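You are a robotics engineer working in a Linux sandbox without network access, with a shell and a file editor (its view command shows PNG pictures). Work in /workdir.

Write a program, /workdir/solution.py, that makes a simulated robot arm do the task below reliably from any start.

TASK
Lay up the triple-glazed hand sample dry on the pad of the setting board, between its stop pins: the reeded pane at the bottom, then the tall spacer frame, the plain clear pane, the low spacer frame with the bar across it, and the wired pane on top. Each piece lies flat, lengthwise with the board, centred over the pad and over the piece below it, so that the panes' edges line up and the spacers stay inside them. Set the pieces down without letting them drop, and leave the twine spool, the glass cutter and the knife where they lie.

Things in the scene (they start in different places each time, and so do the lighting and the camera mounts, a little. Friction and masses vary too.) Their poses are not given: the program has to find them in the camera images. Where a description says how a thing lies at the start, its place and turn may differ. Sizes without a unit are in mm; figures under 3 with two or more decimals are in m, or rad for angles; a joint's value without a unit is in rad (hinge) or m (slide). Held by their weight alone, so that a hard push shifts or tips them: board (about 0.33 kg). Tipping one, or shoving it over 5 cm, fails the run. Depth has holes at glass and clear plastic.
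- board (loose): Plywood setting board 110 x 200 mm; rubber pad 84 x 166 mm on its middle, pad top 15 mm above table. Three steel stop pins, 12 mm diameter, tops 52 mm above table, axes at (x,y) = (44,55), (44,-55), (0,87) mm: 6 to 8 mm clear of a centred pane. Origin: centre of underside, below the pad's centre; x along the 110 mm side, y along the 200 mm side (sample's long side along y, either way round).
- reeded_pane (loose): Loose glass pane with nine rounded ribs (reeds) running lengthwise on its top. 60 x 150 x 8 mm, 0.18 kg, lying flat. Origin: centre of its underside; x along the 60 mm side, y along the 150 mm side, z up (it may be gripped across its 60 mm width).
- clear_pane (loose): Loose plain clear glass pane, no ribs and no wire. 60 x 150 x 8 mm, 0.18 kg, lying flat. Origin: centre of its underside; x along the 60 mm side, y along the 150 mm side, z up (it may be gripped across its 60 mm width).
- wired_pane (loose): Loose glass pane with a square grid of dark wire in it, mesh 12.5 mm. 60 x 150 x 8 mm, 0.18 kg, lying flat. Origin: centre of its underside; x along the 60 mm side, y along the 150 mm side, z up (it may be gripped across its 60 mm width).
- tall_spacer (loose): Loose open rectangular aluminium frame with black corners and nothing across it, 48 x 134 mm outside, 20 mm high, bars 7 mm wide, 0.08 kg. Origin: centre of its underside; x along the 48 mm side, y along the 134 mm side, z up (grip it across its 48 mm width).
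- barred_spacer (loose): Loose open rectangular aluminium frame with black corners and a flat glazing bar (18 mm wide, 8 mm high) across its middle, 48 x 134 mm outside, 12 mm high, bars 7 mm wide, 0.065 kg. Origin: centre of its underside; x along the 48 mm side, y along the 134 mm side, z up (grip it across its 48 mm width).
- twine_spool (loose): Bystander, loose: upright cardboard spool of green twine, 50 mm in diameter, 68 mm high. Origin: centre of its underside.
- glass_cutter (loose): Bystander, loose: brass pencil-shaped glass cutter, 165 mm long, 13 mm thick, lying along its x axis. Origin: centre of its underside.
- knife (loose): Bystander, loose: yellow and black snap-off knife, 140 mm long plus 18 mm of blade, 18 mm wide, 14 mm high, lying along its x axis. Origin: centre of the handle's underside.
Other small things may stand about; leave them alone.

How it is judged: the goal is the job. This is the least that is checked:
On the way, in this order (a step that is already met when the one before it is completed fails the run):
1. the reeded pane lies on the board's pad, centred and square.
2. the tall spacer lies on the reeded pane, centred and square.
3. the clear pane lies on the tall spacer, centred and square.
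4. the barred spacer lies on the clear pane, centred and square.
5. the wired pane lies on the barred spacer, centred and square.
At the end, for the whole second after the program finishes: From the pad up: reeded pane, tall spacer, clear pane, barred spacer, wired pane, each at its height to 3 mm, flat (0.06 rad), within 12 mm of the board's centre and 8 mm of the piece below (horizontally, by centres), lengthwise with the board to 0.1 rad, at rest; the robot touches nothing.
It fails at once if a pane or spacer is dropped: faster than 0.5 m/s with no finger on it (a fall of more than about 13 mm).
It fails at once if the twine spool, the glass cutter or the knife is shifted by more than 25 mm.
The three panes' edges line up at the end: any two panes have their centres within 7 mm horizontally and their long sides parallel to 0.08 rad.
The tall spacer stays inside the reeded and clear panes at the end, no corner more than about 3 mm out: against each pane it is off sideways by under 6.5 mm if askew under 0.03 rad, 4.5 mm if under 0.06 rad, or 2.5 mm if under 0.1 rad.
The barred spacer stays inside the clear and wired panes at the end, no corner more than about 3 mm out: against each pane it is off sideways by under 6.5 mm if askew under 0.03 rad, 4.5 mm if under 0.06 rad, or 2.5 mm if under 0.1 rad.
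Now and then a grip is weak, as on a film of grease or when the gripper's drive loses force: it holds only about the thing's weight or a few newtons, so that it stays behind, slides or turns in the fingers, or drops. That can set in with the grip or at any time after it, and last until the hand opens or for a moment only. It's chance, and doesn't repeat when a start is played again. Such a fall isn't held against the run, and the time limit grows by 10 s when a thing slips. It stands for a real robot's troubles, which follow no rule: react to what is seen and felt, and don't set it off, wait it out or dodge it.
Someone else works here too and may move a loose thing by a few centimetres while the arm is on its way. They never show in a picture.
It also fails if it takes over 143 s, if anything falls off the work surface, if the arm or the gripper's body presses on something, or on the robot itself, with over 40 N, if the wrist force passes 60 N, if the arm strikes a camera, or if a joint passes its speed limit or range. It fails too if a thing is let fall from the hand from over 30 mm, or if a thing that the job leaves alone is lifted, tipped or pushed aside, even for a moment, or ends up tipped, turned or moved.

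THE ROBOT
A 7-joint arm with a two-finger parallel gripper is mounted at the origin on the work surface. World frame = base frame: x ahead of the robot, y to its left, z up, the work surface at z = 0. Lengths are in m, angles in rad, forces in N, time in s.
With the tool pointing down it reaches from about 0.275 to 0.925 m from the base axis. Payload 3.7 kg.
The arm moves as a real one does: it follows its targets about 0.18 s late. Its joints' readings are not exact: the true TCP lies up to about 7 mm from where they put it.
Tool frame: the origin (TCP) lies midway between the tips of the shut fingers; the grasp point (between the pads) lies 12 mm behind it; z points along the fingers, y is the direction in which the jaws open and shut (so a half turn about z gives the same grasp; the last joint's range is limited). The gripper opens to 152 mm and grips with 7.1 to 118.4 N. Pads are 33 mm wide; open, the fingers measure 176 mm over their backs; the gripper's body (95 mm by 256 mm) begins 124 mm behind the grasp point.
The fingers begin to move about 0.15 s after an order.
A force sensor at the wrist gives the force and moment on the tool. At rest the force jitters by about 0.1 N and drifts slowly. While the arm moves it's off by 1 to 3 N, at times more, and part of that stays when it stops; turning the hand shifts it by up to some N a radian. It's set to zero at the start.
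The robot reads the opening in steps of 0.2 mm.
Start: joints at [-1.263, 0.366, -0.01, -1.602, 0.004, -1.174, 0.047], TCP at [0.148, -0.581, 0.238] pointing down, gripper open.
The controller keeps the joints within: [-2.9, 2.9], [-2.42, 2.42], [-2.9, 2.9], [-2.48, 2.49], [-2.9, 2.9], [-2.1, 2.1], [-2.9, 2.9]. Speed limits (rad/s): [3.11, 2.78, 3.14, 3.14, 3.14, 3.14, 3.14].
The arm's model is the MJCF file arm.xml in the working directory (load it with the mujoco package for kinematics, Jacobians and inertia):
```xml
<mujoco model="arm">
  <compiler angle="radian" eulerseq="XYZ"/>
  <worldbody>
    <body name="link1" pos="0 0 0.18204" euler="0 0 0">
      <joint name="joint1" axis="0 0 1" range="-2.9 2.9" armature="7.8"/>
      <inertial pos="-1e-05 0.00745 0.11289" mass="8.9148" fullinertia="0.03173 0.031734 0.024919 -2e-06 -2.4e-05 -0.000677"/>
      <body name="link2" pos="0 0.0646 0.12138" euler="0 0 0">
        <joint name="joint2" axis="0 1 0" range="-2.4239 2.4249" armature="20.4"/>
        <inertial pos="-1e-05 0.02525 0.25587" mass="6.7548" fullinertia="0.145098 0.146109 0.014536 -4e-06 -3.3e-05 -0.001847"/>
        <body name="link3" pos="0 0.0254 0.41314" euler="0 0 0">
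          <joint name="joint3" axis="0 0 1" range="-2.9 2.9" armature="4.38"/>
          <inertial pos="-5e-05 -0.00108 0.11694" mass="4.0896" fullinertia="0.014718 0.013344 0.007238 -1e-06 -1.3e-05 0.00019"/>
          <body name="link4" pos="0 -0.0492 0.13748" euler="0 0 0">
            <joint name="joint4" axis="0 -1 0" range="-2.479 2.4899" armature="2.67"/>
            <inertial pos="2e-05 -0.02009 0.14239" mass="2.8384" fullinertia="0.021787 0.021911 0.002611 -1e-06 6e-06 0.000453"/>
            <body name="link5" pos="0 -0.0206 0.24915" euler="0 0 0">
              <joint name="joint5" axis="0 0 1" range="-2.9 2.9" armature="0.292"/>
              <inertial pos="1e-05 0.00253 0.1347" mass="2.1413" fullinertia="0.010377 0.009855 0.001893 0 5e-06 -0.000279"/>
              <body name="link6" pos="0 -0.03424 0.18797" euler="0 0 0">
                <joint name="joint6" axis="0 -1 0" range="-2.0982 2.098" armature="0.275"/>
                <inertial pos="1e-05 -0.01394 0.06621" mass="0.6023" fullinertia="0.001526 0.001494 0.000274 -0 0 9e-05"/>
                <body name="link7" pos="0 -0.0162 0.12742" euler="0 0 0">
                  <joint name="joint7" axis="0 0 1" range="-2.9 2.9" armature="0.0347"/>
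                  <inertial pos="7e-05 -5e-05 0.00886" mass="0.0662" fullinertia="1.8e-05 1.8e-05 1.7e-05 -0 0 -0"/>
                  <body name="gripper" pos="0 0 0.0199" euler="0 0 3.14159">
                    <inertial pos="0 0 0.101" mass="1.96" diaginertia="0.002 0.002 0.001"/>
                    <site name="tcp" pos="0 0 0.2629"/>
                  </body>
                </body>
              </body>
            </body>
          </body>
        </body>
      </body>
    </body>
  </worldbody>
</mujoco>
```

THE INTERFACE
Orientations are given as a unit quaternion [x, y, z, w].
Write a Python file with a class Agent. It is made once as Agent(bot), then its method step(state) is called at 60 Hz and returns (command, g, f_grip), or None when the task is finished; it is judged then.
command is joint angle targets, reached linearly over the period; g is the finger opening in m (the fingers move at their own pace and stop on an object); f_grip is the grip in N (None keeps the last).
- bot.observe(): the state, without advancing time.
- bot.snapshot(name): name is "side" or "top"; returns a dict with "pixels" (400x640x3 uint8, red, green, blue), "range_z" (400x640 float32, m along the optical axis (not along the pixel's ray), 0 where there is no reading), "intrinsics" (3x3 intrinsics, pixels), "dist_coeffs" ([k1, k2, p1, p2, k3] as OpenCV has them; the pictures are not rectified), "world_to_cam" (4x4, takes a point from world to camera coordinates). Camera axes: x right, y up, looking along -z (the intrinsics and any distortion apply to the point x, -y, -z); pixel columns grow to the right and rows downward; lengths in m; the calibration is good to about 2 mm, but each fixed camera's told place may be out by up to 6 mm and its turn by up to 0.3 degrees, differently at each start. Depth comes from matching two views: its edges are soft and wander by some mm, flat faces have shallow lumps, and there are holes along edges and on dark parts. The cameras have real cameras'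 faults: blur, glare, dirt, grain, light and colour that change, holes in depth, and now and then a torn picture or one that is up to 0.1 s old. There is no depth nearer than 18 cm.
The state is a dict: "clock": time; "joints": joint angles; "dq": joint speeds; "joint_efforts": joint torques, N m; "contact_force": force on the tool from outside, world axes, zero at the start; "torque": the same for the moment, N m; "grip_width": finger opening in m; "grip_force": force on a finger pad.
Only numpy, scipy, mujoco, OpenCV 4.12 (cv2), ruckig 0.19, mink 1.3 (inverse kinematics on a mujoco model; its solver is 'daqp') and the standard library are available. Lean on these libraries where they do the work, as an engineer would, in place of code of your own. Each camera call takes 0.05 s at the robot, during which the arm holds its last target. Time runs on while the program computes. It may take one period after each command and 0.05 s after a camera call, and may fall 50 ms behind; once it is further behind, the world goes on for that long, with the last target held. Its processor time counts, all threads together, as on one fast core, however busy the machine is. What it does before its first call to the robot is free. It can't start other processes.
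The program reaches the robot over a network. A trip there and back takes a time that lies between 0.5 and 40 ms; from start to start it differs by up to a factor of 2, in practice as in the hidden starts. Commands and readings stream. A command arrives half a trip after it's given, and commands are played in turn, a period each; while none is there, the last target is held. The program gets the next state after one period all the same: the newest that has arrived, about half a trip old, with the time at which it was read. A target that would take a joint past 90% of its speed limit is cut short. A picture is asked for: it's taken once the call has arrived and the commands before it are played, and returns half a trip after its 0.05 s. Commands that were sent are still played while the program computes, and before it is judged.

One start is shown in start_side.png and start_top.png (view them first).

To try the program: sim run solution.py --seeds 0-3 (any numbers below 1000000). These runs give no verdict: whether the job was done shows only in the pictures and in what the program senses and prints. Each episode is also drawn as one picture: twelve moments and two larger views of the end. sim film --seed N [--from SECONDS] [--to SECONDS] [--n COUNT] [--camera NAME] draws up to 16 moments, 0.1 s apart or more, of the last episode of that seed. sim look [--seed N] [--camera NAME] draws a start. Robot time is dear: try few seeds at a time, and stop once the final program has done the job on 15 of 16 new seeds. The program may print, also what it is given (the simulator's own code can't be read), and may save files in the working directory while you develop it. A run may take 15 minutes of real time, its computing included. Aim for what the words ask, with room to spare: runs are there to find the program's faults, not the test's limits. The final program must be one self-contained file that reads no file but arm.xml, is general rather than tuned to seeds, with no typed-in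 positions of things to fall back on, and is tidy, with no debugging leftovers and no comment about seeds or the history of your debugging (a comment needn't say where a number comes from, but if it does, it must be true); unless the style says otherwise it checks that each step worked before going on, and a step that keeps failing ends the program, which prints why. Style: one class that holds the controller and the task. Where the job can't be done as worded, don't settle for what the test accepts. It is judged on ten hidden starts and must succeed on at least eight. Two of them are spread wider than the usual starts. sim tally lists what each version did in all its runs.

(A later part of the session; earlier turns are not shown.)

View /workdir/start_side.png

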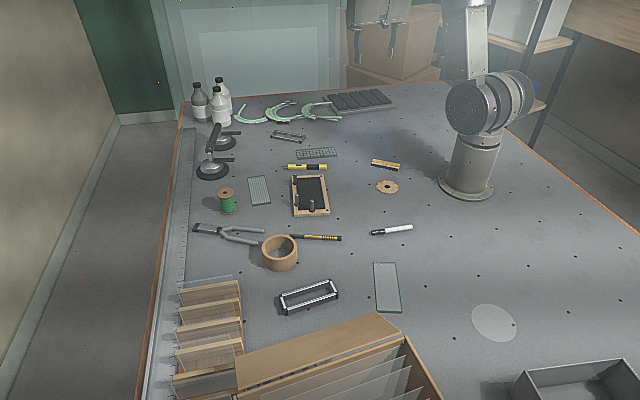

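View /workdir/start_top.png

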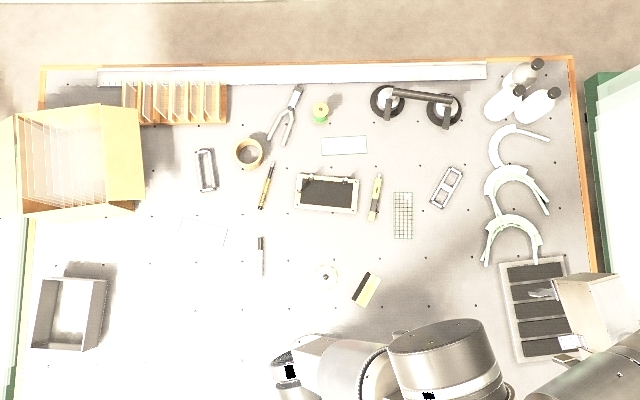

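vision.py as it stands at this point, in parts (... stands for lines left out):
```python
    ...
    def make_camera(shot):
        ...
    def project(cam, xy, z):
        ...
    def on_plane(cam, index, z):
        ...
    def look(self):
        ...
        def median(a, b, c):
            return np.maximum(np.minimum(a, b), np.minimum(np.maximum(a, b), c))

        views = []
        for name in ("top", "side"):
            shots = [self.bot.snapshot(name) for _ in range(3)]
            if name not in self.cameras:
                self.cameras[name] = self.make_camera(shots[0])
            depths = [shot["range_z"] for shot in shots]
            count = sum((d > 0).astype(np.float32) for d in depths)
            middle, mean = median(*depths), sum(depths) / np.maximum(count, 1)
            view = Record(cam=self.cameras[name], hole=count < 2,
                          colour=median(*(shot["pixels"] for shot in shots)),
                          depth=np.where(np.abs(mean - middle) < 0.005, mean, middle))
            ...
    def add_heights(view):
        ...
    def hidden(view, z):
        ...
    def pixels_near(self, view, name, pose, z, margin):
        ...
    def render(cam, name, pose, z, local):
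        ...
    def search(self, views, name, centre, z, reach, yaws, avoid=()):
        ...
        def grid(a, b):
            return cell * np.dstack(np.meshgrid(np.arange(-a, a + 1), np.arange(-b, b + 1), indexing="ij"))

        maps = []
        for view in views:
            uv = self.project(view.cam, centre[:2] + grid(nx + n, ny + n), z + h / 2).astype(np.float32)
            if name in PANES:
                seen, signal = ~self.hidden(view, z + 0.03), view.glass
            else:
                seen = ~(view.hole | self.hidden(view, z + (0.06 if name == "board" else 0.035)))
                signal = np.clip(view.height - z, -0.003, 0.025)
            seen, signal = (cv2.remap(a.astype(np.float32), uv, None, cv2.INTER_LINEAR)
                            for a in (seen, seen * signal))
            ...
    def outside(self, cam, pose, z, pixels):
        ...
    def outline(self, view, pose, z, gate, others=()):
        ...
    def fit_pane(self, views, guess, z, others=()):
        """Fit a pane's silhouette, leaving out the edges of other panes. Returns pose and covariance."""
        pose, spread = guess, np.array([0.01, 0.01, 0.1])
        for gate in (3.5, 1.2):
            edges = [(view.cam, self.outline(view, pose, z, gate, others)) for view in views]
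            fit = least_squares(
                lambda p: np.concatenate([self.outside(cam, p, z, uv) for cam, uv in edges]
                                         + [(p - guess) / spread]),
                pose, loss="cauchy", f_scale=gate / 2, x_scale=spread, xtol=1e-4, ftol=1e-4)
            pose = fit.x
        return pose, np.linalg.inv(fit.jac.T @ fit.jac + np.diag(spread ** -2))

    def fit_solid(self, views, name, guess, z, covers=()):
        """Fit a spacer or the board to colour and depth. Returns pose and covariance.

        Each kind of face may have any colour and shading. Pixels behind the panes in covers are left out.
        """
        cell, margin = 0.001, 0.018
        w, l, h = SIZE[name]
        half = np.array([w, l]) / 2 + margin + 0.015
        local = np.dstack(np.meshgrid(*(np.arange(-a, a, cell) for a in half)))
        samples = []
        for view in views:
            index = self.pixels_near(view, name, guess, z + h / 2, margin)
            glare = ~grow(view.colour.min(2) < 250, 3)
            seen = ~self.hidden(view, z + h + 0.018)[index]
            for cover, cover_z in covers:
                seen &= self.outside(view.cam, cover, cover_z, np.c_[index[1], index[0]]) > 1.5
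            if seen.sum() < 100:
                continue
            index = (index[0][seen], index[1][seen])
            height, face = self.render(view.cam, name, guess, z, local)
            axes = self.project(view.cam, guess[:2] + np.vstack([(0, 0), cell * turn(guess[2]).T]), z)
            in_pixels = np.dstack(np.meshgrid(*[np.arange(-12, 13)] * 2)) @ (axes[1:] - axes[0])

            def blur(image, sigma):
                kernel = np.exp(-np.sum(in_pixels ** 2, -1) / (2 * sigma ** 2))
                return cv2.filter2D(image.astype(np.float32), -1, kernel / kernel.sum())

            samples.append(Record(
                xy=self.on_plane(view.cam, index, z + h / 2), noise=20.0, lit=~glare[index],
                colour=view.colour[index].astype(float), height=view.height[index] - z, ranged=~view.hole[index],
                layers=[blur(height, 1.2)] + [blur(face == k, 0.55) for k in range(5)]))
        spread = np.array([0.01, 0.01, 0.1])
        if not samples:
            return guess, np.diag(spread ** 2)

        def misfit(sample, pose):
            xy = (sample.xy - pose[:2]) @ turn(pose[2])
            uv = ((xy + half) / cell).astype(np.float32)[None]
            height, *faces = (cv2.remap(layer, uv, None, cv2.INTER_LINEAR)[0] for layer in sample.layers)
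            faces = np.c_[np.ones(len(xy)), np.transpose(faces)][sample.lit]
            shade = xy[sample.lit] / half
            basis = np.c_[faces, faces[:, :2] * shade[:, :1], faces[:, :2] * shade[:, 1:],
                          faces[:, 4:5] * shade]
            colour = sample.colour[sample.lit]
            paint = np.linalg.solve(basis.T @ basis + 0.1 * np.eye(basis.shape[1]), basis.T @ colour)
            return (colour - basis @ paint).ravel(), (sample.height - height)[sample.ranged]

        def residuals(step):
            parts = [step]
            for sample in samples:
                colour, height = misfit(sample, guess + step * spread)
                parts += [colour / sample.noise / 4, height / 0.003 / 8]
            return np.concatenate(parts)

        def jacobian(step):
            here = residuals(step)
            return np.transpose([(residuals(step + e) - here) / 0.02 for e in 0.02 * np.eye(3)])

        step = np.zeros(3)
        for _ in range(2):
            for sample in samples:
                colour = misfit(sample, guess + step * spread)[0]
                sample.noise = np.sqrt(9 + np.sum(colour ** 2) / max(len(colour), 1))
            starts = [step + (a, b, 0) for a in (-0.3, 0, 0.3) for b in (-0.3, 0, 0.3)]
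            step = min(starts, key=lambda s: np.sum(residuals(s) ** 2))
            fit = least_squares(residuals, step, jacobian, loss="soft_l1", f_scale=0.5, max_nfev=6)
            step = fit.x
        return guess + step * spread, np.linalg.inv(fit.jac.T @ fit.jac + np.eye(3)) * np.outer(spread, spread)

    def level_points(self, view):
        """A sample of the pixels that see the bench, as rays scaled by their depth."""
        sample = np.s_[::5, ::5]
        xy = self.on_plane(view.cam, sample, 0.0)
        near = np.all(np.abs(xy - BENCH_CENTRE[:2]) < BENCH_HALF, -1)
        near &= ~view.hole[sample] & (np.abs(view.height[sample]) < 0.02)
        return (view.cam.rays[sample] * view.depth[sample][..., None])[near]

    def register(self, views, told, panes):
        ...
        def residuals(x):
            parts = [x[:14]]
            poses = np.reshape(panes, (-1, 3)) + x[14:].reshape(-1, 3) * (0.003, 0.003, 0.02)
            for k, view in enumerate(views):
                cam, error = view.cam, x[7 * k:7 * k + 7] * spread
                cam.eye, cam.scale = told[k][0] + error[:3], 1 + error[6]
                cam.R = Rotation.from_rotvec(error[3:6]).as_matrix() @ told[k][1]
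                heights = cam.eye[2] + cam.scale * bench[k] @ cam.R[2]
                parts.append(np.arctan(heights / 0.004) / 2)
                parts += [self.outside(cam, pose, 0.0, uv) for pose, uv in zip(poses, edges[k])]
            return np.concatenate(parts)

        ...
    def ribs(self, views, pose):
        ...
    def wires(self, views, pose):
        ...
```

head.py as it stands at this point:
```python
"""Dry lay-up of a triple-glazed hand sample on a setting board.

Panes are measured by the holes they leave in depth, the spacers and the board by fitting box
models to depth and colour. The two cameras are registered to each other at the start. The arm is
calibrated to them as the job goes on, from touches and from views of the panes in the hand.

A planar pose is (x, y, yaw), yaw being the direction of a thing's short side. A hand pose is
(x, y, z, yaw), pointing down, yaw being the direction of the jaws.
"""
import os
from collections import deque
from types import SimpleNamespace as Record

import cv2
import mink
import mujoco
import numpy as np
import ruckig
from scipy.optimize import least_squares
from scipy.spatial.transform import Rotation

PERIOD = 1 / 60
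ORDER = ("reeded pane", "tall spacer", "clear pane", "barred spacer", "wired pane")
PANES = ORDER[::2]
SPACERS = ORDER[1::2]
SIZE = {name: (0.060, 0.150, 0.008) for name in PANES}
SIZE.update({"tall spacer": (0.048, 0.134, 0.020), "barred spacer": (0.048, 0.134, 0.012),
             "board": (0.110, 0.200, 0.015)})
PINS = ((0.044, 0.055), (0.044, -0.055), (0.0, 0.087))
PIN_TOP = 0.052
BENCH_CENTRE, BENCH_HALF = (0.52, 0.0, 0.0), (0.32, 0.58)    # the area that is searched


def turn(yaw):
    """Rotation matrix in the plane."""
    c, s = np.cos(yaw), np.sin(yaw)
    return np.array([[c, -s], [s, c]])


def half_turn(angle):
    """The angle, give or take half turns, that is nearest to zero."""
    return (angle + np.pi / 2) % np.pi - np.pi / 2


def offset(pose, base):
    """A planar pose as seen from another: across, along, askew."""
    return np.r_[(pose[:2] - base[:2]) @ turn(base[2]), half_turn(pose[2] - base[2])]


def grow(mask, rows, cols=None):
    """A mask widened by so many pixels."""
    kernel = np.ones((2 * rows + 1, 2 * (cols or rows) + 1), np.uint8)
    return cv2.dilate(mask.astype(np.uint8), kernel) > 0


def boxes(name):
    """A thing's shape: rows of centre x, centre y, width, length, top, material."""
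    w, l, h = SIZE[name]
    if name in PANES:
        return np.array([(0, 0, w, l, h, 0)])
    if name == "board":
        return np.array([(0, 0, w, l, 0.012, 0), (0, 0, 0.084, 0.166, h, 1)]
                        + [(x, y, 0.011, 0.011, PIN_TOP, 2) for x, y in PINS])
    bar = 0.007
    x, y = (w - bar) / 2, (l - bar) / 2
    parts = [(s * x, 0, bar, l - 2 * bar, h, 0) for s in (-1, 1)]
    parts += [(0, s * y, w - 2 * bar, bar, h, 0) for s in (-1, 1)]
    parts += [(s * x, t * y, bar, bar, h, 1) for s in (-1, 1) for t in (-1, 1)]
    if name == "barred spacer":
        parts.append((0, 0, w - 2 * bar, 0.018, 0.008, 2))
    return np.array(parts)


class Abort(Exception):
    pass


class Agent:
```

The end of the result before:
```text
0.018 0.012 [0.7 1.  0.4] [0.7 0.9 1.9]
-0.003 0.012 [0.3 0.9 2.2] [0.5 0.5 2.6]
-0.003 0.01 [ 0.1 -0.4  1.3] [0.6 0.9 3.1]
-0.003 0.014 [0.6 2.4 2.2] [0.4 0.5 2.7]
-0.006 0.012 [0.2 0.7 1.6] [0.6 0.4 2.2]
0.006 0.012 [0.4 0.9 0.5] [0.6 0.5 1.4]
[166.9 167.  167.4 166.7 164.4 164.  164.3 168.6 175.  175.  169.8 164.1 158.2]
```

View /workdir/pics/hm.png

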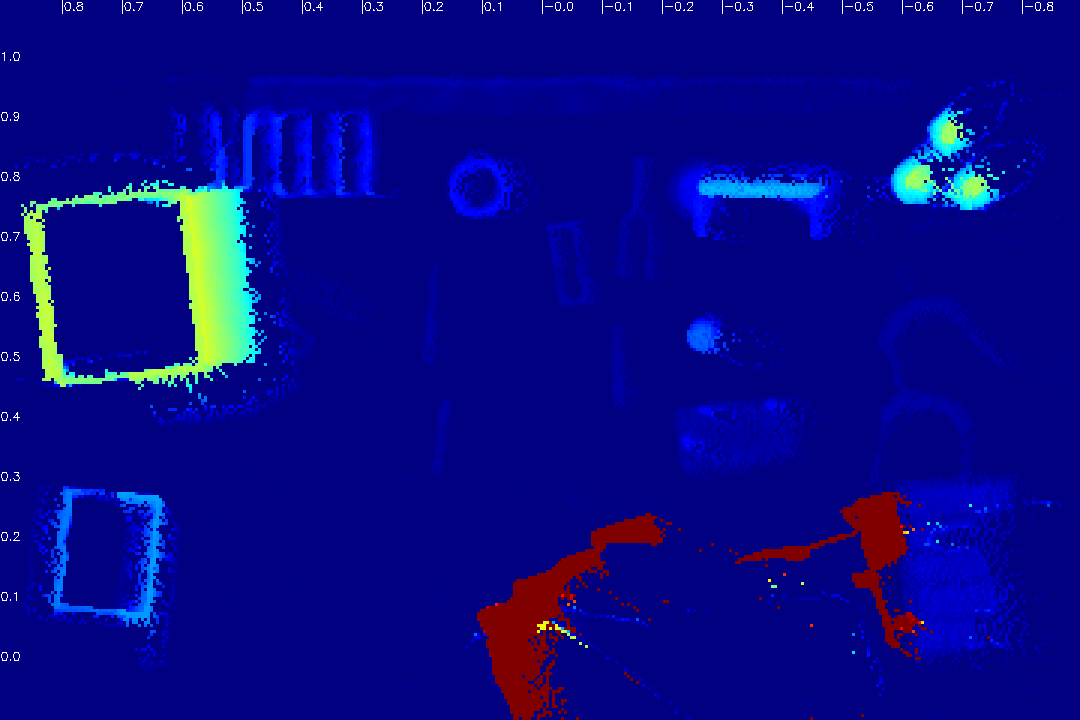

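```bash
cd /workdir; python - <<'E'
s=open('vision.py').read()
def rep(a,b):
    global s
    assert a in s,a
    s=s.replace(a,b)
rep('''            view = Record(cam=self.cameras[name], hole=count < 2,
                          colour=median(*(shot["pixels"] for shot in shots)),
''','''            view = Record(cam=self.cameras[name], hole=count < 2,
                          grey=median(*(cv2.cvtColor(shot["pixels"], cv2.COLOR_RGB2GRAY) for shot in shots)),
''')
rep('''            else:
                seen = ~(view.hole | self.hidden(view, z + (0.06 if name == "board" else 0.035)))
                signal = np.clip(view.height - z, -0.003, 0.025)
''','''            else:
                seen = ~self.hidden(view, z + 0.035) if name in SPACERS else ~(view.glass | self.hidden(view, 0.06))
                signal = np.clip(view.height - z, -0.002, 0.025) * ~view.glass
''')
a=s.index('    def fit_solid');b=s.index('    def level_points')
s=s[:a]+'''    def fit_solid(self, views, name, guess, z, covers=()):
        """Fit a spacer or the board to brightness and depth. Returns pose and covariance.

        Each kind of face may have any brightness. What the pane-sized covers hide is left out, and so
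        is the board's outer edge, which its shadow would shift.
        """
        cell, margin = 0.0015, -0.004 if name == "board" else 0.016
        w, l, h = SIZE[name]
        half = np.array([w, l]) / 2 + margin + 0.015
        local = np.dstack(np.meshgrid(*(np.arange(-a, a, cell) for a in half)))
        samples = []
        for view in views:
            index = self.pixels_near(view, name, guess, z + h / 2, margin)
            seen = ~self.hidden(view, z + h + 0.018)[index]
            for cover, cover_z in covers:
                seen &= self.outside(view.cam, cover, cover_z, np.c_[index[1], index[0]]) > 1.5
            if seen.sum() < 100:
                continue
            index = (index[0][seen], index[1][seen])
            height, face = self.render(view.cam, name, guess, z, local)
            axes = self.project(view.cam, guess[:2] + np.vstack([(0, 0), cell * turn(guess[2]).T]), z)
            in_pixels = np.dstack(np.meshgrid(*[np.arange(-9, 10)] * 2)) @ (axes[1:] - axes[0])

            def blur(image, sigma):
                kernel = np.exp(-np.sum(in_pixels ** 2, -1) / (2 * sigma ** 2))
                return cv2.filter2D(image.astype(np.float32), -1, kernel / kernel.sum())

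            lit = grow(view.grey < 250, 3)[index]
            samples.append(Record(
                xy=self.on_plane(view.cam, index, z + h / 2), noise=20.0, lit=lit, grey=view.grey[index][lit],
                height=np.maximum(view.height[index] - z, -0.002), ranged=~view.glass[index],
                layers=[blur(height, 1.2)] + [blur(face == k, 0.55) for k in range(5)]))
        if not samples:
            return guess, np.diag(FIT_SPREAD ** 2)

        def misfit(sample, step):
            pose = guess + step * FIT_SPREAD
            xy = (sample.xy - pose[:2]) @ turn(pose[2])
            uv = ((xy + half) / cell).astype(np.float32)[None]
            height, *faces = (cv2.remap(layer, uv, None, cv2.INTER_LINEAR)[0] for layer in sample.layers)
            x, y = (xy / half).T
            basis = np.array([np.ones(len(x)), x, y, *faces]
                             + [faces[k] * shade for k in (0, 3) for shade in (x, y)])[:, sample.lit]
            paint = np.linalg.solve(basis @ basis.T + 0.1 * np.eye(len(basis)), basis @ sample.grey)
            return sample.grey - paint @ basis, (sample.height - height)[sample.ranged]

        def residuals(step):
            parts = [step]
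            for sample in samples:
                grey, height = misfit(sample, step)
                parts += [np.arctan(grey / sample.noise / 2.5), np.arctan(height / 0.008) / 3]
            return np.concatenate(parts)

        step = min(np.mgrid[-1:2, -1:2, 0:1].reshape(3, -1).T * 0.3, key=lambda s: np.sum(residuals(s) ** 2))
        for _ in range(5):
            for sample in samples:
                grey = misfit(sample, step)[0]
                sample.noise = np.sqrt(9 + grey @ grey / max(len(grey), 1))
            here = residuals(step)
            jacobian = np.transpose([(residuals(step + e) - here) / 0.03 for e in 0.03 * np.eye(3)])
            covariance = np.linalg.inv(jacobian.T @ jacobian)
            change = np.clip(1.3 * covariance @ jacobian.T @ here, -0.3, 0.3)
            step = step - change
            if np.abs(change).max() < 0.02:
                break
        return guess + step * FIT_SPREAD, covariance * np.outer(FIT_SPREAD, FIT_SPREAD)

'''+s[b:]
rep("pose, spread = guess, np.array([0.01, 0.01, 0.1])","pose = guess")
rep("[(p - guess) / spread]","[(p - guess) / FIT_SPREAD]");rep("x_scale=spread","x_scale=FIT_SPREAD");rep("np.diag(spread ** -2)","np.diag(FIT_SPREAD ** -2)")
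rep('''        near &= ~view.hole[sample] & (np.abs(view.height[sample]) < 0.02)
''','''        relief = np.abs(view.height - cv2.resize(cv2.medianBlur(view.height[::8, ::8].copy(), 5),
                                                 view.height.shape[::-1]))
        near &= ~grow(view.hole | (relief > 0.008), 2)[sample] & (np.abs(view.height[sample]) < 0.02)
''')
rep("sample = np.s_[::5, ::5]","sample = np.s_[::7, ::7]")
rep("np.arctan(heights / 0.004) / 2","np.arctan(heights / 0.003)")
a=s.index('    def ribs');b=s.index('    def wires')
s=s[:a]+'''    def ribs(self, views, pose, z):
        """How far lengthwise stripes at the pitch of the reeds stand out of the noise on a pane."""
        power = np.zeros(len(REED_PITCHES))
        for view in views:
            index = self.pixels_near(view, PANES[0], pose, z + 0.007, -0.009)
            good = view.hole[index] & ~self.hidden(view, z + 0.022)[index]
            if good.sum() < 50:
                continue
            x, y = ((self.on_plane(view.cam, index, z + 0.007) - pose[:2]) @ turn(pose[2]))[good].T
            grey, shading = view.grey[index][good], np.c_[np.ones(len(x)), x, y, x * x, x * y, y * y]
            fine = grey - shading @ np.linalg.lstsq(shading, grey, rcond=None)[0]
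            fine = np.clip(fine, *np.percentile(fine, [3, 97]))
            waves = np.exp(2j * np.pi * x / REED_PITCHES[:, None])
            power += np.abs(waves @ (fine - fine.mean())) ** 2 / (fine @ fine + 0.1 * len(fine))
        return power.max()

'''+s[b:]
open('vision.py','w').write(s)
s=open('head.py').read()
rep('''BENCH_CENTRE,''','''LEVEL = dict(zip(ORDER, np.cumsum([SIZE[name][2] for name in ("board",) + ORDER])))
REED_PITCHES = np.linspace(0.0063, 0.0067, 5)
FIT_SPREAD = np.array([0.01, 0.01, 0.1])    # how far a fit may stray from its first guess

FINGER = 0.012              # thickness
BODY_HALF = (0.128, 0.048)  # the gripper's body, seen from above
BODY_UNDERSIDE = 0.136      # above the finger tips
GRIP_FORCE = 22.0
TOUCH_SPEED = 0.004         # the arm is stiff and late, so it can only feel its way slowly
PARK_RADIUS, PARK_BEARING, PARK_HEIGHT = 0.38, 1.22, 0.25
WRIST_RANGE = 2.65
TIME_LIMIT = 143.0
TRIES = 5

# Unknowns of the calibration, by their prior spread: seven joint offsets, an affine correction of
# x, y and z over the bench, and how far along its length the held piece lies from the fingers.
PRIOR = np.array([0.003] * 6 + [0.006] + [0.003] * 6 + [0.001, 0.002, 0.002] + [0.05])
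JOINTS, FIELD, SLIDE = slice(0, 7), slice(7, 16), 16

BENCH_CENTRE,''')
rep("(0, 0, w, l, 0.012, 0)","(0, 0, w, l, 0.011, 0)")
rep('''class Abort(Exception):
    pass
''','''class Retry(Exception):
    """A step went wrong in a way that another try may put right."""


class Abort(Exception):
    """The job cannot go on."""
''')
open('head.py','w').write(s)
E
cat > ctrl.py <<'E'
    """Controller and task. The task is a generator that is advanced once per control period."""

    def __init__(self, bot):
        self.bot = bot
        self.model = mujoco.MjModel.from_xml_path(
            "arm.xml" if os.path.exists("arm.xml") else os.path.join(os.path.dirname(__file__), "arm.xml"))
        self.data = mujoco.MjData(self.model)
        self.ik = mink.Configuration(self.model)
        self.ik_limits = [mink.ConfigurationLimit(self.model)]
        self.hand_task = mink.FrameTask("tcp", "site", position_cost=1.0, orientation_cost=1.0)
        self.elbow_task = mink.PostureTask(self.model, cost=[0, 0, 0.3, 0, 0, 0, 0])
        self.elbow_task.set_target(np.zeros(7))
        self.errors, self.covariance = np.zeros(len(PRIOR)), np.diag(PRIOR ** 2)
        self.cameras = {}
        self.things = {}        # name: pose and height of the underside
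        self.stack = []         # the pieces that lie right
        self.held = None
        self.obstacles = None
        self.reeds_in_doubt = False
        self.allowed_time = TIME_LIMIT
        self.forces = deque(maxlen=24)
        self.state = bot.observe()
        self.command, self.opening = np.array(self.state["joints"]), 0.1
        self.adopt_calibration()
        self.task = self.job()

    def step(self, state):
        self.state = state
        self.forces.append(np.array(state["contact_force"]))
        try:
            next(self.task)
        except StopIteration:
            return None
        except Abort as why:
            self.say(f"giving up: {why}")
            return None
        return self.command, self.opening, GRIP_FORCE

    def say(self, text):
        print(f"{self.state['clock']:6.1f} s  {text}")

    # ------------------------------------------------------------------ the job

    def job(self):
        self.first_survey()
        for name in ORDER:
            for _ in range(TRIES):
                try:
                    yield from self.pick(name)
                    yield from self.place(name)
                except Retry as why:
                    self.say(f"{name}: {why}")
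                    yield from self.recover(name)
                    name = name
                yield from self.park(name)
                if self.inspect(name):
                    break
            else:
                raise Abort(f"the {name} does not lie right after {TRIES} tries")
        self.say("the sample is laid up")

    def first_survey(self):
        """Register the cameras and find everything."""
        for _ in range(TRIES):
            self.cameras = {}
            views = self.look()
            told = [(view.cam.eye, view.cam.R) for view in views]
            self.register(views, told, [])
            self.things = {}
            for name in PANES + ("board",) + SPACERS:
                self.things[name] = self.locate_anywhere(views[:1], name)
                if self.things[name] is None:
                    break
            else:
                break
        else:
            raise Abort(f"cannot find the {name}")
        self.register(views, told, [self.things[name].pose for name in PANES])
        panes = sorted((self.fit_pane(views, self.things[name].pose, 0.0)[0] for name in PANES),
                       key=lambda pose: self.wires(views, pose))
        ribs = [self.ribs(views, pose, 0.0) for pose in panes[:2]]
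        reeded = int(np.argmax(ribs))
        self.reeds_in_doubt = max(ribs) < 15 + 3 * min(ribs)
        for name, pose in zip(PANES, (panes[reeded], panes[1 - reeded], panes[2])):
            self.things[name].pose = pose
        self.update_board(views)
        self.obstacles = self.obstacle_points(views[0], 0.22)

    def inspect(self, name):
        """With the arm out of the way, see whether a piece lies right, and find what is to be picked next."""
        views = self.look()
        self.obstacles = self.obstacle_points(views[0], 0.22)
        self.update_board(views)
        thing = self.things[name] = self.find(views, name)
        error = offset(thing.pose, self.things["board"].pose)
        if thing.z != LEVEL[name]:
            return False
        self.say(f"{name} lies {error[0] * 1e3:+.1f} mm across, {error[1] * 1e3:+.1f} mm along, "
                 f"{error[2]:+.3f} rad askew")
        short_of_time = self.allowed_time - self.state["clock"] < 20 * (len(ORDER) - len(self.stack))
        if np.any(np.abs(error) > np.array([0.0025, 0.003, 0.025]) * (1.6 if short_of_time else 1)):
            return False
        self.stack.append(name)
        for following in ORDER[len(self.stack):][:1]:
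            self.things[following] = self.find(views, following)
        return True

    def pick(self, name):
        thing = self.things[name]
        width = SIZE[name][0]
        grip = self.plan_grip(name, self.obstacles)
        self.opening = grip.opening
        yield from self.travel(grip.pose)
        views = self.look()
        if self.has_moved(views, name):
            raise Retry("it has been moved")
        grip = self.plan_grip(name, np.vstack([self.obstacles, self.obstacle_points(views[0], self.pose[2] - 0.01)]))
        self.opening = grip.opening
        hover = self.pose[2]
        yield from self.move(self.hand_at(grip.pose, hover))
        lift = 0.0012 if name in PANES else 0.004
        if thing.z == 0:
            yield from self.lower_to_touch(0.0, extra=grip.caution)
            self.learn_height(0.0)
        yield from self.move(self.hand_at(grip.pose, thing.z + lift), speed=0.1, guarded=thing.z > 0)
        yield from self.settle()
        self.opening = width - 0.015
        yield from self.wait(1.5, until=lambda: self.state["grip_force"] > 0.8 * GRIP_FORCE)
        yield from self.wait(0.1)
        self.held = Record(name=name, lift=lift, width=self.state["grip_width"], source=thing)
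        if abs(self.held.width - width) > 0.003:
            self.held = None
            raise Retry(f"the jaws stopped at {self.state['grip_width'] * 1e3:.1f} mm")
        self.forget_slide()
        self.learn_held_pose(thing.pose, np.diag([0.0008 if name in PANES else 0.0012] * 2 + [1]) ** 2, rows=[1])
        yield from self.move(self.hand_at(None, hover), speed=0.2, guarded=False)

    def place(self, name):
        board = self.things["board"]
        if name in PANES and self.uncertainty()[:2].max() > 0.0015:
            yield from self.settle()
            self.measure_held(self.look())
        if self.reeds_in_doubt:
            yield from self.show_reeds()
        if abs(self.errors[SLIDE]) > 0.029:
            yield from self.set_aside()
            raise Retry("set aside, to be gripped at its middle")
        if name in PANES and self.uncertainty(self.things["board"].pose)[:2].max() > 0.0012:
            yield from self.travel(board.pose + (0, 0, np.pi / 2))
            self.measure_held(self.look())
        for _ in range(TRIES):
            yield from self.travel(board.pose, for_piece=True)
            views = self.look()
            self.measure_held(views)
            if not self.has_moved(views, "board"):
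                break
            self.say("the board has been moved")
            self.update_board(views)
        else:
            raise Abort("the board does not stay where it is")
        yield from self.set_down(board.pose, LEVEL[name])

    def set_down(self, pose, z):
        """Lower the held piece until it is felt to rest at height z, let go and rise."""
        held, hover = self.held, self.pose[2]
        yield from self.move(self.hand_at(pose, hover, for_piece=True))
        yield from self.lower_to_touch(z + held.lift, speed=0.08, tolerance=0.007)
        if abs(self.contact[2] - z - held.lift) < 0.001 + 2.5 * self.uncertainty()[2]:
            self.learn_height(z + held.lift)
        self.things[held.name] = Record(pose=pose.copy(), z=z)
        yield from self.release()
        yield from self.move(self.hand_at(None, hover), speed=0.25, guarded=False)

    def release(self):
        self.held, self.opening = None, self.state["grip_width"] + 0.016
        yield from self.wait(1.0, until=lambda: self.state["grip_width"] > self.opening - 0.005)

    def set_aside(self):
        """Put the held piece down on a free part of the bench."""
        spots = np.mgrid[0.36:0.66:0.02, -0.36:0.37:0.02].reshape(2, -1).T
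        room = cKDTree(self.obstacles[:, :2]).query(spots, k=4)[0][:, -1]
        room[np.hypot(*spots.T) < 0.42] = 0
        spot = spots[np.argmax(np.minimum(room, 0.1) - 0.02 * np.linalg.norm(spots - self.pose[:2], axis=1))]
        pose = np.r_[spot, self.pose[3]]
        yield from self.travel(pose, for_piece=True)
        yield from self.set_down(pose, 0.0)

    def show_reeds(self):
        """Hold the supposed reeded pane end on and close to the side camera; swap the panes if it is plain."""
        eye = self.cameras["side"].eye[:2]
        towards = (eye - BENCH_CENTRE[:2]) / np.linalg.norm(eye - BENCH_CENTRE[:2])
        yield from self.travel(np.r_[BENCH_CENTRE[:2] + 0.25 * towards, np.arctan2(-towards[0], towards[1])])
        views = self.look()
        ribs = self.ribs(views, *self.measure_held(views))
        self.reeds_in_doubt = False
        if ribs < 20:
            source = self.held.source
            yield from self.travel(source.pose, for_piece=True)
            yield from self.set_down(source.pose, 0.0)
            self.things[PANES[0]], self.things[PANES[1]] = self.things[PANES[1]], self.things[PANES[0]]
            raise Retry("that one was the clear pane, and is back in its place")

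    def recover(self, name):
        """After a step has gone wrong, get the hand empty and clear of everything."""
        if self.held is None and self.pose[2] < 0.03:
            yield from self.release()
        yield from self.move(self.hand_at(None, max(self.pose[2], 0.1)), speed=0.15, guarded=False, checked=False)
        if self.held is not None:
            try:
                yield from self.set_aside()
            except Retry as why:
                if self.held is not None:
                    raise Abort(f"cannot put the {name} down: {why}")

    def park(self, name):
        """Take the arm out of both cameras' way, on the side that makes the trips shortest."""
        following = ORDER[min(ORDER.index(name) + 1, len(ORDER) - 1)]
        side = np.sign(self.pose[1] + self.things[following].pose[1]) or 1
        radius, bearing, _, wrist = self.polar(self.pose)
        goal = self.from_polar([PARK_RADIUS, side * PARK_BEARING, PARK_HEIGHT, wrist])
        yield from self.move(self.hand_at(None, max(self.pose[2], self.safe_height(goal))), guarded=False)
        yield from self.move(goal, guarded=False)
        yield from self.wait(0.1)

    # ------------------------------------------------------------------ keeping track of things

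    def covers(self):
        """The stack as pane-sized slabs, one at the top of each piece."""
        return [(self.things[name].pose, LEVEL[name] + SIZE[name][2] - 0.008) for name in self.stack]

    def refine(self, views, name, pose, z):
        if name in PANES:
            return self.fit_pane(views, pose, z, [(self.things[n].pose, LEVEL[n]) for n in self.stack if n in PANES])
        covers = []
        if name == "board":
            covers = self.covers() + [(self.things["board"].pose, LEVEL[n]) for n in ORDER[len(self.stack):][:1]
                                      if self.things[n].z > 0 and self.held is None]
            if self.held is not None:
                covers.append(self.held_pose())
        return self.fit_solid(views, name, pose, z, covers)

    def rivals(self, name):
        """Where the things lie that could be taken for this one."""
        kind = PANES if name in PANES else SPACERS if name in SPACERS else ()
        return [thing.pose for other, thing in self.things.items() if other != name and other in kind]

    def locate_anywhere(self, views, name):
        pose, score = self.search(views[:1], name, np.array(BENCH_CENTRE), 0.0, BENCH_HALF,
                                  np.arange(20) * np.pi / 20, self.rivals(name))
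        if score < 0.6:
            return None
        if name in PANES:
            pose = self.fit_pane(views, pose, 0.0)[0]
        elif name == "board":
            pose = self.search(views, name, pose, 0.0, 0.009, [-0.05, 0, 0.05, np.pi - 0.05, np.pi, np.pi + 0.05])[0]
        return Record(pose=pose, z=0.0)

    def locate_near(self, views, name, pose, z, reach=0.06, swing=0.6):
        """Search around a pose, coarsely and then finely. Returns pose and score."""
        avoid = self.rivals(name) if z == 0 else ()
        coarse, _ = self.search(views, name, pose, z, reach, np.arange(-swing, swing + 0.01, 0.15), avoid)
        if coarse is None:
            return pose, 0.0
        return self.search(views, name, coarse, z, 0.01, [-0.06, 0, 0.06])

    def update_board(self, views):
        """Measure the board again. What lies on it has moved with it."""
        board = self.things["board"]
        pose = board.pose
        if self.has_moved(views, "board"):
            pose, score = self.locate_near(views, "board", board.pose, 0.0, reach=0.08)
            if score < 0.5:
                raise Abort("the board is lost")
        pose = self.refine(views, "board", pose, 0.0)[0]
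        if np.linalg.norm(pose[:2] - board.pose[:2]) > 0.003:
            for thing in self.things.values():
                if thing.z > 0:
                    place = offset(thing.pose, board.pose)
                    thing.pose = np.r_[pose[:2] + turn(pose[2]) @ place[:2], pose[2] + place[2]]
            pose = self.refine(views, "board", pose, 0.0)[0]
        board.pose = pose

    def has_moved(self, views, name):
        thing = self.things[name]
        if thing.z > 0:
            return self.has_moved(views, "board")
        here = self.search(views, name, thing.pose, 0.0, 0.004, [0])[1]
        return self.search(views, name, thing.pose, 0.0, 0.06, np.arange(-0.45, 0.5, 0.15),
                           self.rivals(name))[1] > here + 0.03

    def find(self, views, name):
        """Measure a piece, looking further afield if it is not where it was left."""
        thing = self.things[name]
        if thing.z > 0:
            pose, score = self.search(views, name, thing.pose, thing.z, 0.012, [-0.06, 0, 0.06])
            if name in PANES:
                pose = thing.pose
        else:
            pose, score = self.locate_near(views, name, thing.pose, 0.0)
        if score > 0.6:
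            return Record(pose=self.refine(views, name, pose, thing.z)[0], z=thing.z)
        found = self.locate_anywhere(views, name)
        if found is None:
            raise Abort(f"the {name} is lost")
        found.pose = self.refine(views, name, self.locate_near(views, name, found.pose, 0.0, 0.01, 0.0)[0], 0.0)[0]
        return found

    def obstacle_points(self, view, ceiling):
        """Points on whatever stands on the bench below a ceiling; the arm is above it."""
        height = np.where(view.glass, 0.008, cv2.medianBlur(view.height, 3))
        index = np.nonzero((height > 0.0055) & ~self.hidden(view, ceiling) & ~grow(view.height > 0.22, 4))
        points = np.c_[self.on_plane(view.cam, index, height[index][:, None]), height[index]]
        return points[np.all(np.abs(points[:, :2] - BENCH_CENTRE[:2]) < np.add(BENCH_HALF, (0.0, 0.1)), 1)]

    def plan_grip(self, name, obstacles):
        """Choose the place along a piece and the opening that leave fingers and body the most room."""
        thing = self.things[name]
        width, length, height = SIZE[name]
        doubt = self.uncertainty(thing.pose)[:2].max()
        wanted = 0.006 + 2.2 * doubt
        x, y = ((obstacles[:, :2] - thing.pose[:2]) @ turn(thing.pose[2])).T
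        z = obstacles[:, 2] - thing.z
        foreign = (np.abs(x) > width / 2 + 0.008) & (z > 0.003)
        options = []
        for slide in (0, 0.012, -0.012, 0.024, -0.024, 0.05, -0.05):
            beside = foreign & (np.abs(y - slide) < 0.022 + doubt)
            gaps = np.array([np.sort(np.r_[side * x[beside & (side * x > 0)], 1, 1, 1])[2] for side in (1, -1)])
            room = np.clip((gaps - width / 2 - FINGER) / 2, 0.003, wanted)
            below = (np.abs(x) < BODY_HALF[0] + 0.005) & (np.abs(y - slide) < BODY_HALF[1] + 0.005)
            clash = max(np.sort(np.r_[z[below], 0, 0, 0])[-3] - BODY_UNDERSIDE + 0.005, 0)
            cost = 0.08 * abs(slide) + 0.004 * (abs(slide) > 0.03) + (wanted - room.min()) + 3 * clash
            options.append(Record(
                cost=cost, clash=clash, opening=width + room.sum(), caution=0.014 * (room.min() < 0.002 + 2.2 * doubt),
                pose=np.r_[thing.pose[:2] + turn(thing.pose[2]) @ ((room[0] - room[1]) / 2, slide), thing.pose[2]]))
        return min(options, key=lambda option: option.cost)

    # ------------------------------------------------------------------ calibrating the arm

    @staticmethod
    def field(xy):
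        """How the affine correction's nine unknowns shift the hand at a place."""
        return np.kron(np.eye(3), np.r_[1, xy - BENCH_CENTRE[:2]])

    def hand(self, joints):
        """The hand's pose for some joint readings, and its derivatives by the calibration's unknowns."""
        self.data.qpos[:] = joints + self.errors[JOINTS]
        mujoco.mj_kinematics(self.model, self.data)
        mujoco.mj_comPos(self.model, self.data)
        linear, angular = np.zeros((2, 3, 7))
        mujoco.mj_jacSite(self.model, self.data, linear, angular, 0)
        position, axes = self.data.site_xpos[0], self.data.site_xmat[0].reshape(3, 3)
        slopes = np.zeros((4, len(PRIOR)))
        slopes[:, JOINTS], slopes[:3, FIELD] = np.vstack([linear, angular[2]]), self.field(position[:2])
        pose = np.r_[position + slopes[:3, FIELD] @ self.errors[FIELD], np.arctan2(axes[1, 1], axes[0, 1])]
        return pose, slopes

    def uncertainty(self, place=None):
        """Standard deviation of the hand's pose, here or roughly at another place."""
        joints = np.array(self.state["joints"])
        if place is not None:
            joints[0] += np.arctan2(place[1], place[0]) - self.polar(self.pose)[1]
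        slopes = self.hand(joints)[1]
        return np.sqrt(np.diag(slopes @ self.covariance @ slopes.T))

    def adopt_calibration(self):
        self.ik.update(self.command + self.errors[JOINTS])
        self.pose = self.hand(self.command)[0]

    def learn(self, surprise, slopes, noise):
        """Kalman update of the calibration."""
        gain = self.covariance @ slopes.T @ np.linalg.inv(slopes @ self.covariance @ slopes.T + noise)
        self.errors = self.errors + gain @ surprise
        self.covariance = self.covariance - gain @ slopes @ self.covariance
        self.adopt_calibration()

    def learn_height(self, z):
        """The last touch was made with the finger tips at height z."""
        pose, slopes = self.hand(self.contact_joints)
        self.learn([z - pose[2]], slopes[2:3], 0.0003 ** 2)

    def forget_slide(self):
        self.errors[SLIDE] = self.covariance[SLIDE] = self.covariance[:, SLIDE] = 0
        self.covariance[SLIDE, SLIDE] = PRIOR[SLIDE] ** 2

    def held_pose(self):
        """The held piece's expected pose and height."""
        x, y, z, yaw = self.hand(self.state["joints"])[0]
        return np.r_[(x, y) + turn(yaw) @ (0, self.errors[SLIDE]), yaw], z - self.held.lift

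    def learn_held_pose(self, pose, covariance, rows=(0, 1, 2)):
        """Take in where the held piece is: across, along and askew of the jaws, or some of these."""
        expected, rows = self.held_pose()[0], list(rows)
        axes = np.eye(3)
        axes[:2, :2] = turn(expected[2]).T
        slopes = axes @ self.hand(self.state["joints"])[1][[0, 1, 3]]
        slopes[1, SLIDE] = 1
        surprise, noise = offset(pose, expected), axes @ covariance @ axes.T
        spread = np.sqrt(np.diag(slopes @ self.covariance @ slopes.T + noise))
        if abs(surprise[1]) > 3.5 * spread[1]:
            self.say(f"the {self.held.name} has slid {surprise[1] * 1e3:+.1f} mm in the fingers")
            self.forget_slide()
            surprise = offset(pose, self.held_pose()[0])
        rows = [row for row in rows if row == 1 or abs(surprise[row]) < 4 * spread[row]]
        self.learn(surprise[rows], slopes[rows], noise[np.ix_(rows, rows)])

    def measure_held(self, views):
        """See the held piece and learn from where it is. Returns its pose and height."""
        name = self.held.name
        expected, z = self.held_pose()
        pose, score = self.search(views, name, expected, z, 0.018, [0])
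        if name in PANES and (self.stack or score < 0.5):
            pose = expected
        pose, covariance = self.refine(views, name, expected if pose is None else pose, z)
        floor = 0.0005 if name in PANES else 0.002
        self.learn_held_pose(pose, covariance + np.diag([floor, floor, 10 * floor]) ** 2)
        return pose, z

    # ------------------------------------------------------------------ moving

    @staticmethod
    def polar(pose):
        """Radius, bearing, height and wrist angle: moves are straight in these."""
        bearing = np.arctan2(pose[1], pose[0])
        wrist = (bearing - pose[3] - np.pi / 2 + np.pi) % (2 * np.pi) - np.pi
        return np.array([np.hypot(pose[0], pose[1]), bearing, pose[2], wrist])

    @staticmethod
    def from_polar(polar):
        radius, bearing, z, wrist = polar
        return np.array([radius * np.cos(bearing), radius * np.sin(bearing), z, bearing - wrist - np.pi / 2])

    def hand_at(self, pose, z, for_piece=False):
        """The hand pose that puts the jaws, or the held piece, at a planar pose with the least wrist turn."""
        if pose is None:
            return np.r_[self.pose[:2], z, self.pose[3]]
        now = self.polar(self.pose)[3]
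        wrists = [self.polar([*pose[:2], z, pose[2] + flip])[3] for flip in (0, np.pi)]
        yaw = pose[2] + np.pi * np.argmin([abs(w - now) + 10 * (abs(w) > WRIST_RANGE) for w in wrists])
        return np.r_[pose[:2] - turn(yaw) @ (0, self.errors[SLIDE] * for_piece), z, yaw]

    def safe_height(self, goal):
        """A height at which hand and load pass over everything on the way to a goal."""
        path = [self.from_polar(p)[:2] for p in np.linspace(self.polar(self.pose), self.polar(goal), 25)]
        tall = self.obstacles[self.obstacles[:, 2] > 0.04]
        distance = cKDTree(path).query(tall[:, :2])[0]
        needs = np.r_[tall[distance < 0.1, 2], tall[distance < 0.15, 2] - BODY_UNDERSIDE, 0, 0, 0]
        return max(np.sort(needs)[-3] + 0.022, 0.085, (LEVEL[self.held.name] + 0.035) if self.held else 0)

    def travel(self, pose, for_piece=False):
        """Go to hover over a planar pose and come to rest."""
        goal = self.hand_at(pose, 0.0, for_piece)
        goal[2] = self.safe_height(goal)
        if goal[2] > self.pose[2] + 0.003:
            yield from self.move(self.hand_at(None, goal[2]))
        yield from self.move(goal)
        yield from self.settle()

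    def send(self, pose):
        self.pose = np.array(pose)
        c, s = np.cos(pose[3]), np.sin(pose[3])
        axes = mink.SO3.from_matrix(np.array([[-s, c, 0], [c, s, 0], [0, 0, -1.0]]))
        position = self.pose[:3] - self.field(self.pose[:2]) @ self.errors[FIELD]
        self.hand_task.set_target(mink.SE3.from_rotation_and_translation(axes, position))
        for _ in range(2):
            self.ik.integrate_inplace(mink.solve_ik(self.ik, [self.hand_task, self.elbow_task], PERIOD, "daqp",
                                                    damping=1e-8, limits=self.ik_limits), PERIOD)
        self.command = self.ik.q - self.errors[JOINTS]

    def move(self, goal, speed=0.6, guarded=True, checked=True):
        """A smooth move. It is broken off if the hand runs into something, or the load is lost."""
        start, goal = self.polar(self.pose), self.polar(goal)
        radius = max(start[0], goal[0])
        push = 1.5 if self.held else 2.5
        planner, now, out = ruckig.Ruckig(4, PERIOD), ruckig.InputParameter(4), ruckig.OutputParameter(4)
        now.current_position, now.target_position = start, goal
        now.max_velocity = [speed, min(1.3 * speed / radius, 1.6), speed, 2.2]
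        now.max_acceleration = [push, push / radius, push, 8.0]
        now.max_jerk = [15.0, 15.0 / radius, 15.0, 60.0]
        now.synchronization = ruckig.Synchronization.Phase
        lost, result = None, ruckig.Result.Working
        while result == ruckig.Result.Working:
            result = planner.update(now, out)
            out.pass_to_input(now)
            self.send(self.from_polar(out.new_position))
            yield
            if guarded and np.linalg.norm(self.forces[-1]) > 15:
                yield from self.back_off()
                raise Retry("the hand ran into something")
            if checked and lost is None and self.load_is_lost():
                lost = self.held_pose()[0]
                now.control_interface = ruckig.ControlInterface.Velocity
                result = ruckig.Result.Working
        if lost is not None:
            self.note_loss(lost)

    def back_off(self):
        """Take the target back to where the arm really is, and a little higher."""
        goal = self.hand(self.state["joints"])[0] + (0, 0, 0.003, 0)
        for polar in np.linspace(self.polar(self.pose), self.polar(goal), 5)[1:]:
            self.send(self.from_polar(polar))
            yield

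    def load_is_lost(self):
        return self.held is not None and self.state["grip_width"] < self.held.width - 0.004

    def note_loss(self, pose):
        self.things[self.held.name] = Record(pose=pose, z=0.0)
        self.held = None
        self.allowed_time += 10
        raise Retry("it slipped out of the fingers")

    def wait(self, seconds, until=None):
        for _ in range(round(seconds / PERIOD)):
            if until is not None and until():
                return
            yield
            if self.load_is_lost():
                self.note_loss(self.held_pose()[0])

    def settle(self):
        yield from self.wait(0.2)
        yield from self.wait(0.5, until=lambda: np.abs(self.state["dq"]).max() < 0.008)

    def lower_to_touch(self, z, speed=0.2, extra=0.0, tolerance=0.002):
        """Go straight down until something is felt, which should be with the finger tips near height z."""
        doubt = 2.8 * self.uncertainty()[2]
        yield from self.move(self.hand_at(None, z + doubt + extra + 0.0015), speed=speed)
        yield from self.settle()
        rest = np.mean(list(self.forces)[-4:], 0)[2]
        while self.forces[-1][2] < min(rest, 2.0) + 3.0:
            if self.pose[2] < z - doubt - 0.005:
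                raise Retry("nothing was felt at the expected height")
            self.send(self.pose - (0, 0, TOUCH_SPEED * PERIOD, 0))
            yield from self.wait(PERIOD)
        self.contact_joints = np.array(self.state["joints"])
        self.contact = self.hand(self.contact_joints)[0]
        self.send(self.hand_at(None, self.contact[2] + 0.0004))
        yield from self.wait(0.1)
        if self.contact[2] > z + doubt + tolerance:
            raise Retry(f"something was felt {(self.contact[2] - z) * 1e3:.0f} mm too high")

E
sed -i 's/^from scipy.optimize import least_squares/&\nfrom scipy.spatial import cKDTree/' head.py
cat > devtail.py <<'E'

import pickle, time, glob
np.set_printoptions(precision=1,suppress=True,linewidth=200)
Base=Agent
U=1e3
class Agent(Base):
    def __init__(s,bot):
        s.rec=[];s.log=[];s.id='%d'%(len(glob.glob('/workdir/data/r*.log')));Base.__init__(s,bot);print('rec',s.id);s.dump()
    def dump(s): pickle.dump(s.log,open('/workdir/data/r%s.log'%s.id,'wb'))
    def look(s):
        V=Base.look(s)
        import copy
        pickle.dump(dict(t=s.state['clock'],V=[dict(grey=v.grey,hole=np.packbits(v.hole),depth=v.depth,cam={k:x for k,x in vars(v.cam).items() if k!='rays'}) for v in V],things=s.things,stack=s.stack,held=s.held,errors=s.errors,cov=s.covariance,state=s.state,pose=s.pose),open('/workdir/data/r%s_%02d.pkl'%(s.id,len(s.rec)),'wb'));s.rec.append(0)
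        s.dump();return V
    def step(s,st):
        r=Base.step(s,st);s.log.append(np.r_[st['clock'],s.pose,st['contact_force'],st['torque'],st['grip_width'],st['grip_force'],s.opening,st['joints']])
        if r is None:s.dump()
        return r
    def learn(s,surprise,slopes,noise):
        sd=np.sqrt(np.diag(slopes@s.covariance@slopes.T+noise));s.say('   L%d learn %s sd %s'%(len(s.rec)-1,np.array(surprise)*U,sd*U));Base.learn(s,surprise,slopes,noise)
    def plan_grip(s,n,o):
        g=Base.plan_grip(s,n,o)
        if o is not s.obstacles:s.say('  grip %s at %s off %s open %.0f clash %.0f caution %g'%(n,s.things[n].pose*U,offset(g.pose,s.things[n].pose)[:2]*U,g.opening*U,g.clash*U,g.caution))
        return g
E
cat > build.sh <<'E'
cat head.py ctrl.py vision.py | sed -e :a -e '/^\n*$/{$d;N;ba' -e '}' > solution.py; cat solution.py devtail.py > dev.py
E
sh build.sh; sim run dev.py --seeds 1
```

```text
seed 1: ran (133.06 s, 0.94 s of it while the program computed)
  peaks (forces smoothed over 0.04 s; joint_speed as a share of its limit): {'wrist_N': 17.89, 'joint_speed': 0.69}
  printed:
    rec 0
       3.4 s    grip reeded pane at [ 452.2  107.  2093.4] off [ -1.9 -24. ] open 86 clash 0 caution 0
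       8.3 s     L1 learn [3.8] sd [1.9]
       9.1 s     L1 learn [-26.1] sd [50.2]
      10.4 s     L2 learn [-0.9 -1.4 -8. ] sd [ 3.8  1.2 13.3]
      12.6 s     L3 learn [ 0.8 -2.5  9.3] sd [ 2.1  2.2 20.8]
      14.9 s     L4 learn [1.  0.2 6.1] sd [ 3.8  3.9 17.9]
      18.4 s     L4 learn [1.6] sd [0.9]
      21.0 s  reeded pane lies -4.3 mm across, +4.0 mm along, +0.072 rad askew
      23.9 s    grip reeded pane at [ 558.3 -235.5  193.4] off [0. 0.] open 76 clash 0 caution 0
      26.1 s     L6 learn [-0.] sd [50.]
      27.5 s     L7 learn [  0.1   0.9 -10.2] sd [ 1.5  1.7 19.8]
      30.2 s     L7 learn [-0.2] sd [0.4]
      33.1 s  reeded pane lies -1.2 mm across, -3.2 mm along, -0.017 rad askew
      36.0 s    grip reeded pane at [ 562.6 -239.9  118.8] off [0. 0.] open 76 clash 0 caution 0
      38.2 s     L9 learn [-0.1] sd [50.]
      39.3 s     L10 learn [1.6 2.9 0.4] sd [ 1.2  1.7 17. ]
      41.9 s     L10 learn [-0.2] sd [0.4]
      44.8 s  reeded pane lies -0.3 mm across, -0.5 mm along, -0.000 rad askew
      47.0 s    grip tall spacer at [ 501.7  336.7 1570.8] off [0. 0.] open 66 clash 0 caution 0
      49.7 s     L12 learn [0.4] sd [0.6]
      50.5 s     L12 learn [-0.1] sd [50.]
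      53.3 s     L13 learn [-1.6 -3.1  5.3] sd [ 2.3  3.6 27.3]
      59.4 s  tall spacer lies -7.1 mm across, +5.9 mm along, +0.016 rad askew
      62.2 s    grip tall spacer at [ 562.  -230.4  150.2] off [0. 0.] open 64 clash 0 caution 0
      64.2 s     L15 learn [-0.5] sd [50.]
      65.5 s     L16 learn [-0.2  0.1 -2.2] sd [ 2.4  2.9 28.3]
      71.7 s  tall spacer lies -8.5 mm across, +1.8 mm along, +0.019 rad askew
      74.6 s    grip tall spacer at [ 568.3 -233.6  153. ] off [0. 0.] open 64 clash 0 caution 0
      76.6 s     L18 learn [0.3] sd [50.]
      77.9 s     L19 learn [0.9 2.4 0.3] sd [ 2.4  3.1 30. ]
      80.5 s     L19 learn [-0.2] sd [0.4]
      83.3 s  tall spacer lies -1.3 mm across, -0.1 mm along, +0.003 rad askew
      85.7 s    grip clear pane at [ 366.2  432.5 2840.3] off [-0. 24.] open 79 clash 0 caution 0
      88.6 s     L21 learn [0.4] sd [0.5]
      89.4 s     L21 learn [24.] sd [50.]
      92.3 s     L22 learn [ 0.7 -3.  11. ] sd [ 1.3  2.6 20.9]
      94.8 s     L22 learn [0.5] sd [0.3]
      96.8 s  clear pane lies +0.1 mm across, +1.7 mm along, +0.003 rad askew
      99.0 s    grip barred spacer at [ 339.  -318.9 1741.8] off [0. 0.] open 66 clash 0 caution 0
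     101.4 s     L24 learn [-1.] sd [0.6]
     102.2 s     L24 learn [-0.1] sd [50.]
     104.4 s     L25 learn [0.8 2.  5.8] sd [ 2.3  3.2 26.6]
     109.3 s  barred spacer lies -0.4 mm across, +5.7 mm along, +0.005 rad askew
     111.7 s    grip barred spacer at [ 577.2 -229.3  138.5] off [0. 0.] open 63 clash 0 caution 0
     113.4 s     L27 learn [0.] sd [50.]
     114.6 s     L28 learn [ 0.4 -0.2  7.5] sd [ 2.4  3.1 29.3]
     116.8 s     L28 learn [0.1] sd [0.3]
     118.8 s  barred spacer lies -1.2 mm across, -0.7 mm along, -0.002 rad askew
     121.5 s    grip wired pane at [ 674.1  -62.2 2486.8] off [0. 0.] open 76 clash 0 caution 0
     123.7 s     L30 learn [-1.1] sd [0.4]
     124.4 s     L30 learn [0.9] sd [50.]
     127.0 s     L31 learn [ 0.9 -0.2 -3.9] sd [ 1.4  2.4 22. ]
     129.3 s     L31 learn [0.5] sd [0.3]
     131.2 s  wired pane lies +1.0 mm across, +1.7 mm along, +0.002 rad askew
     131.2 s  the sample is laid up
seed 1 drawn, picture: /workdir/pics/film_15_1.png
1 run
```

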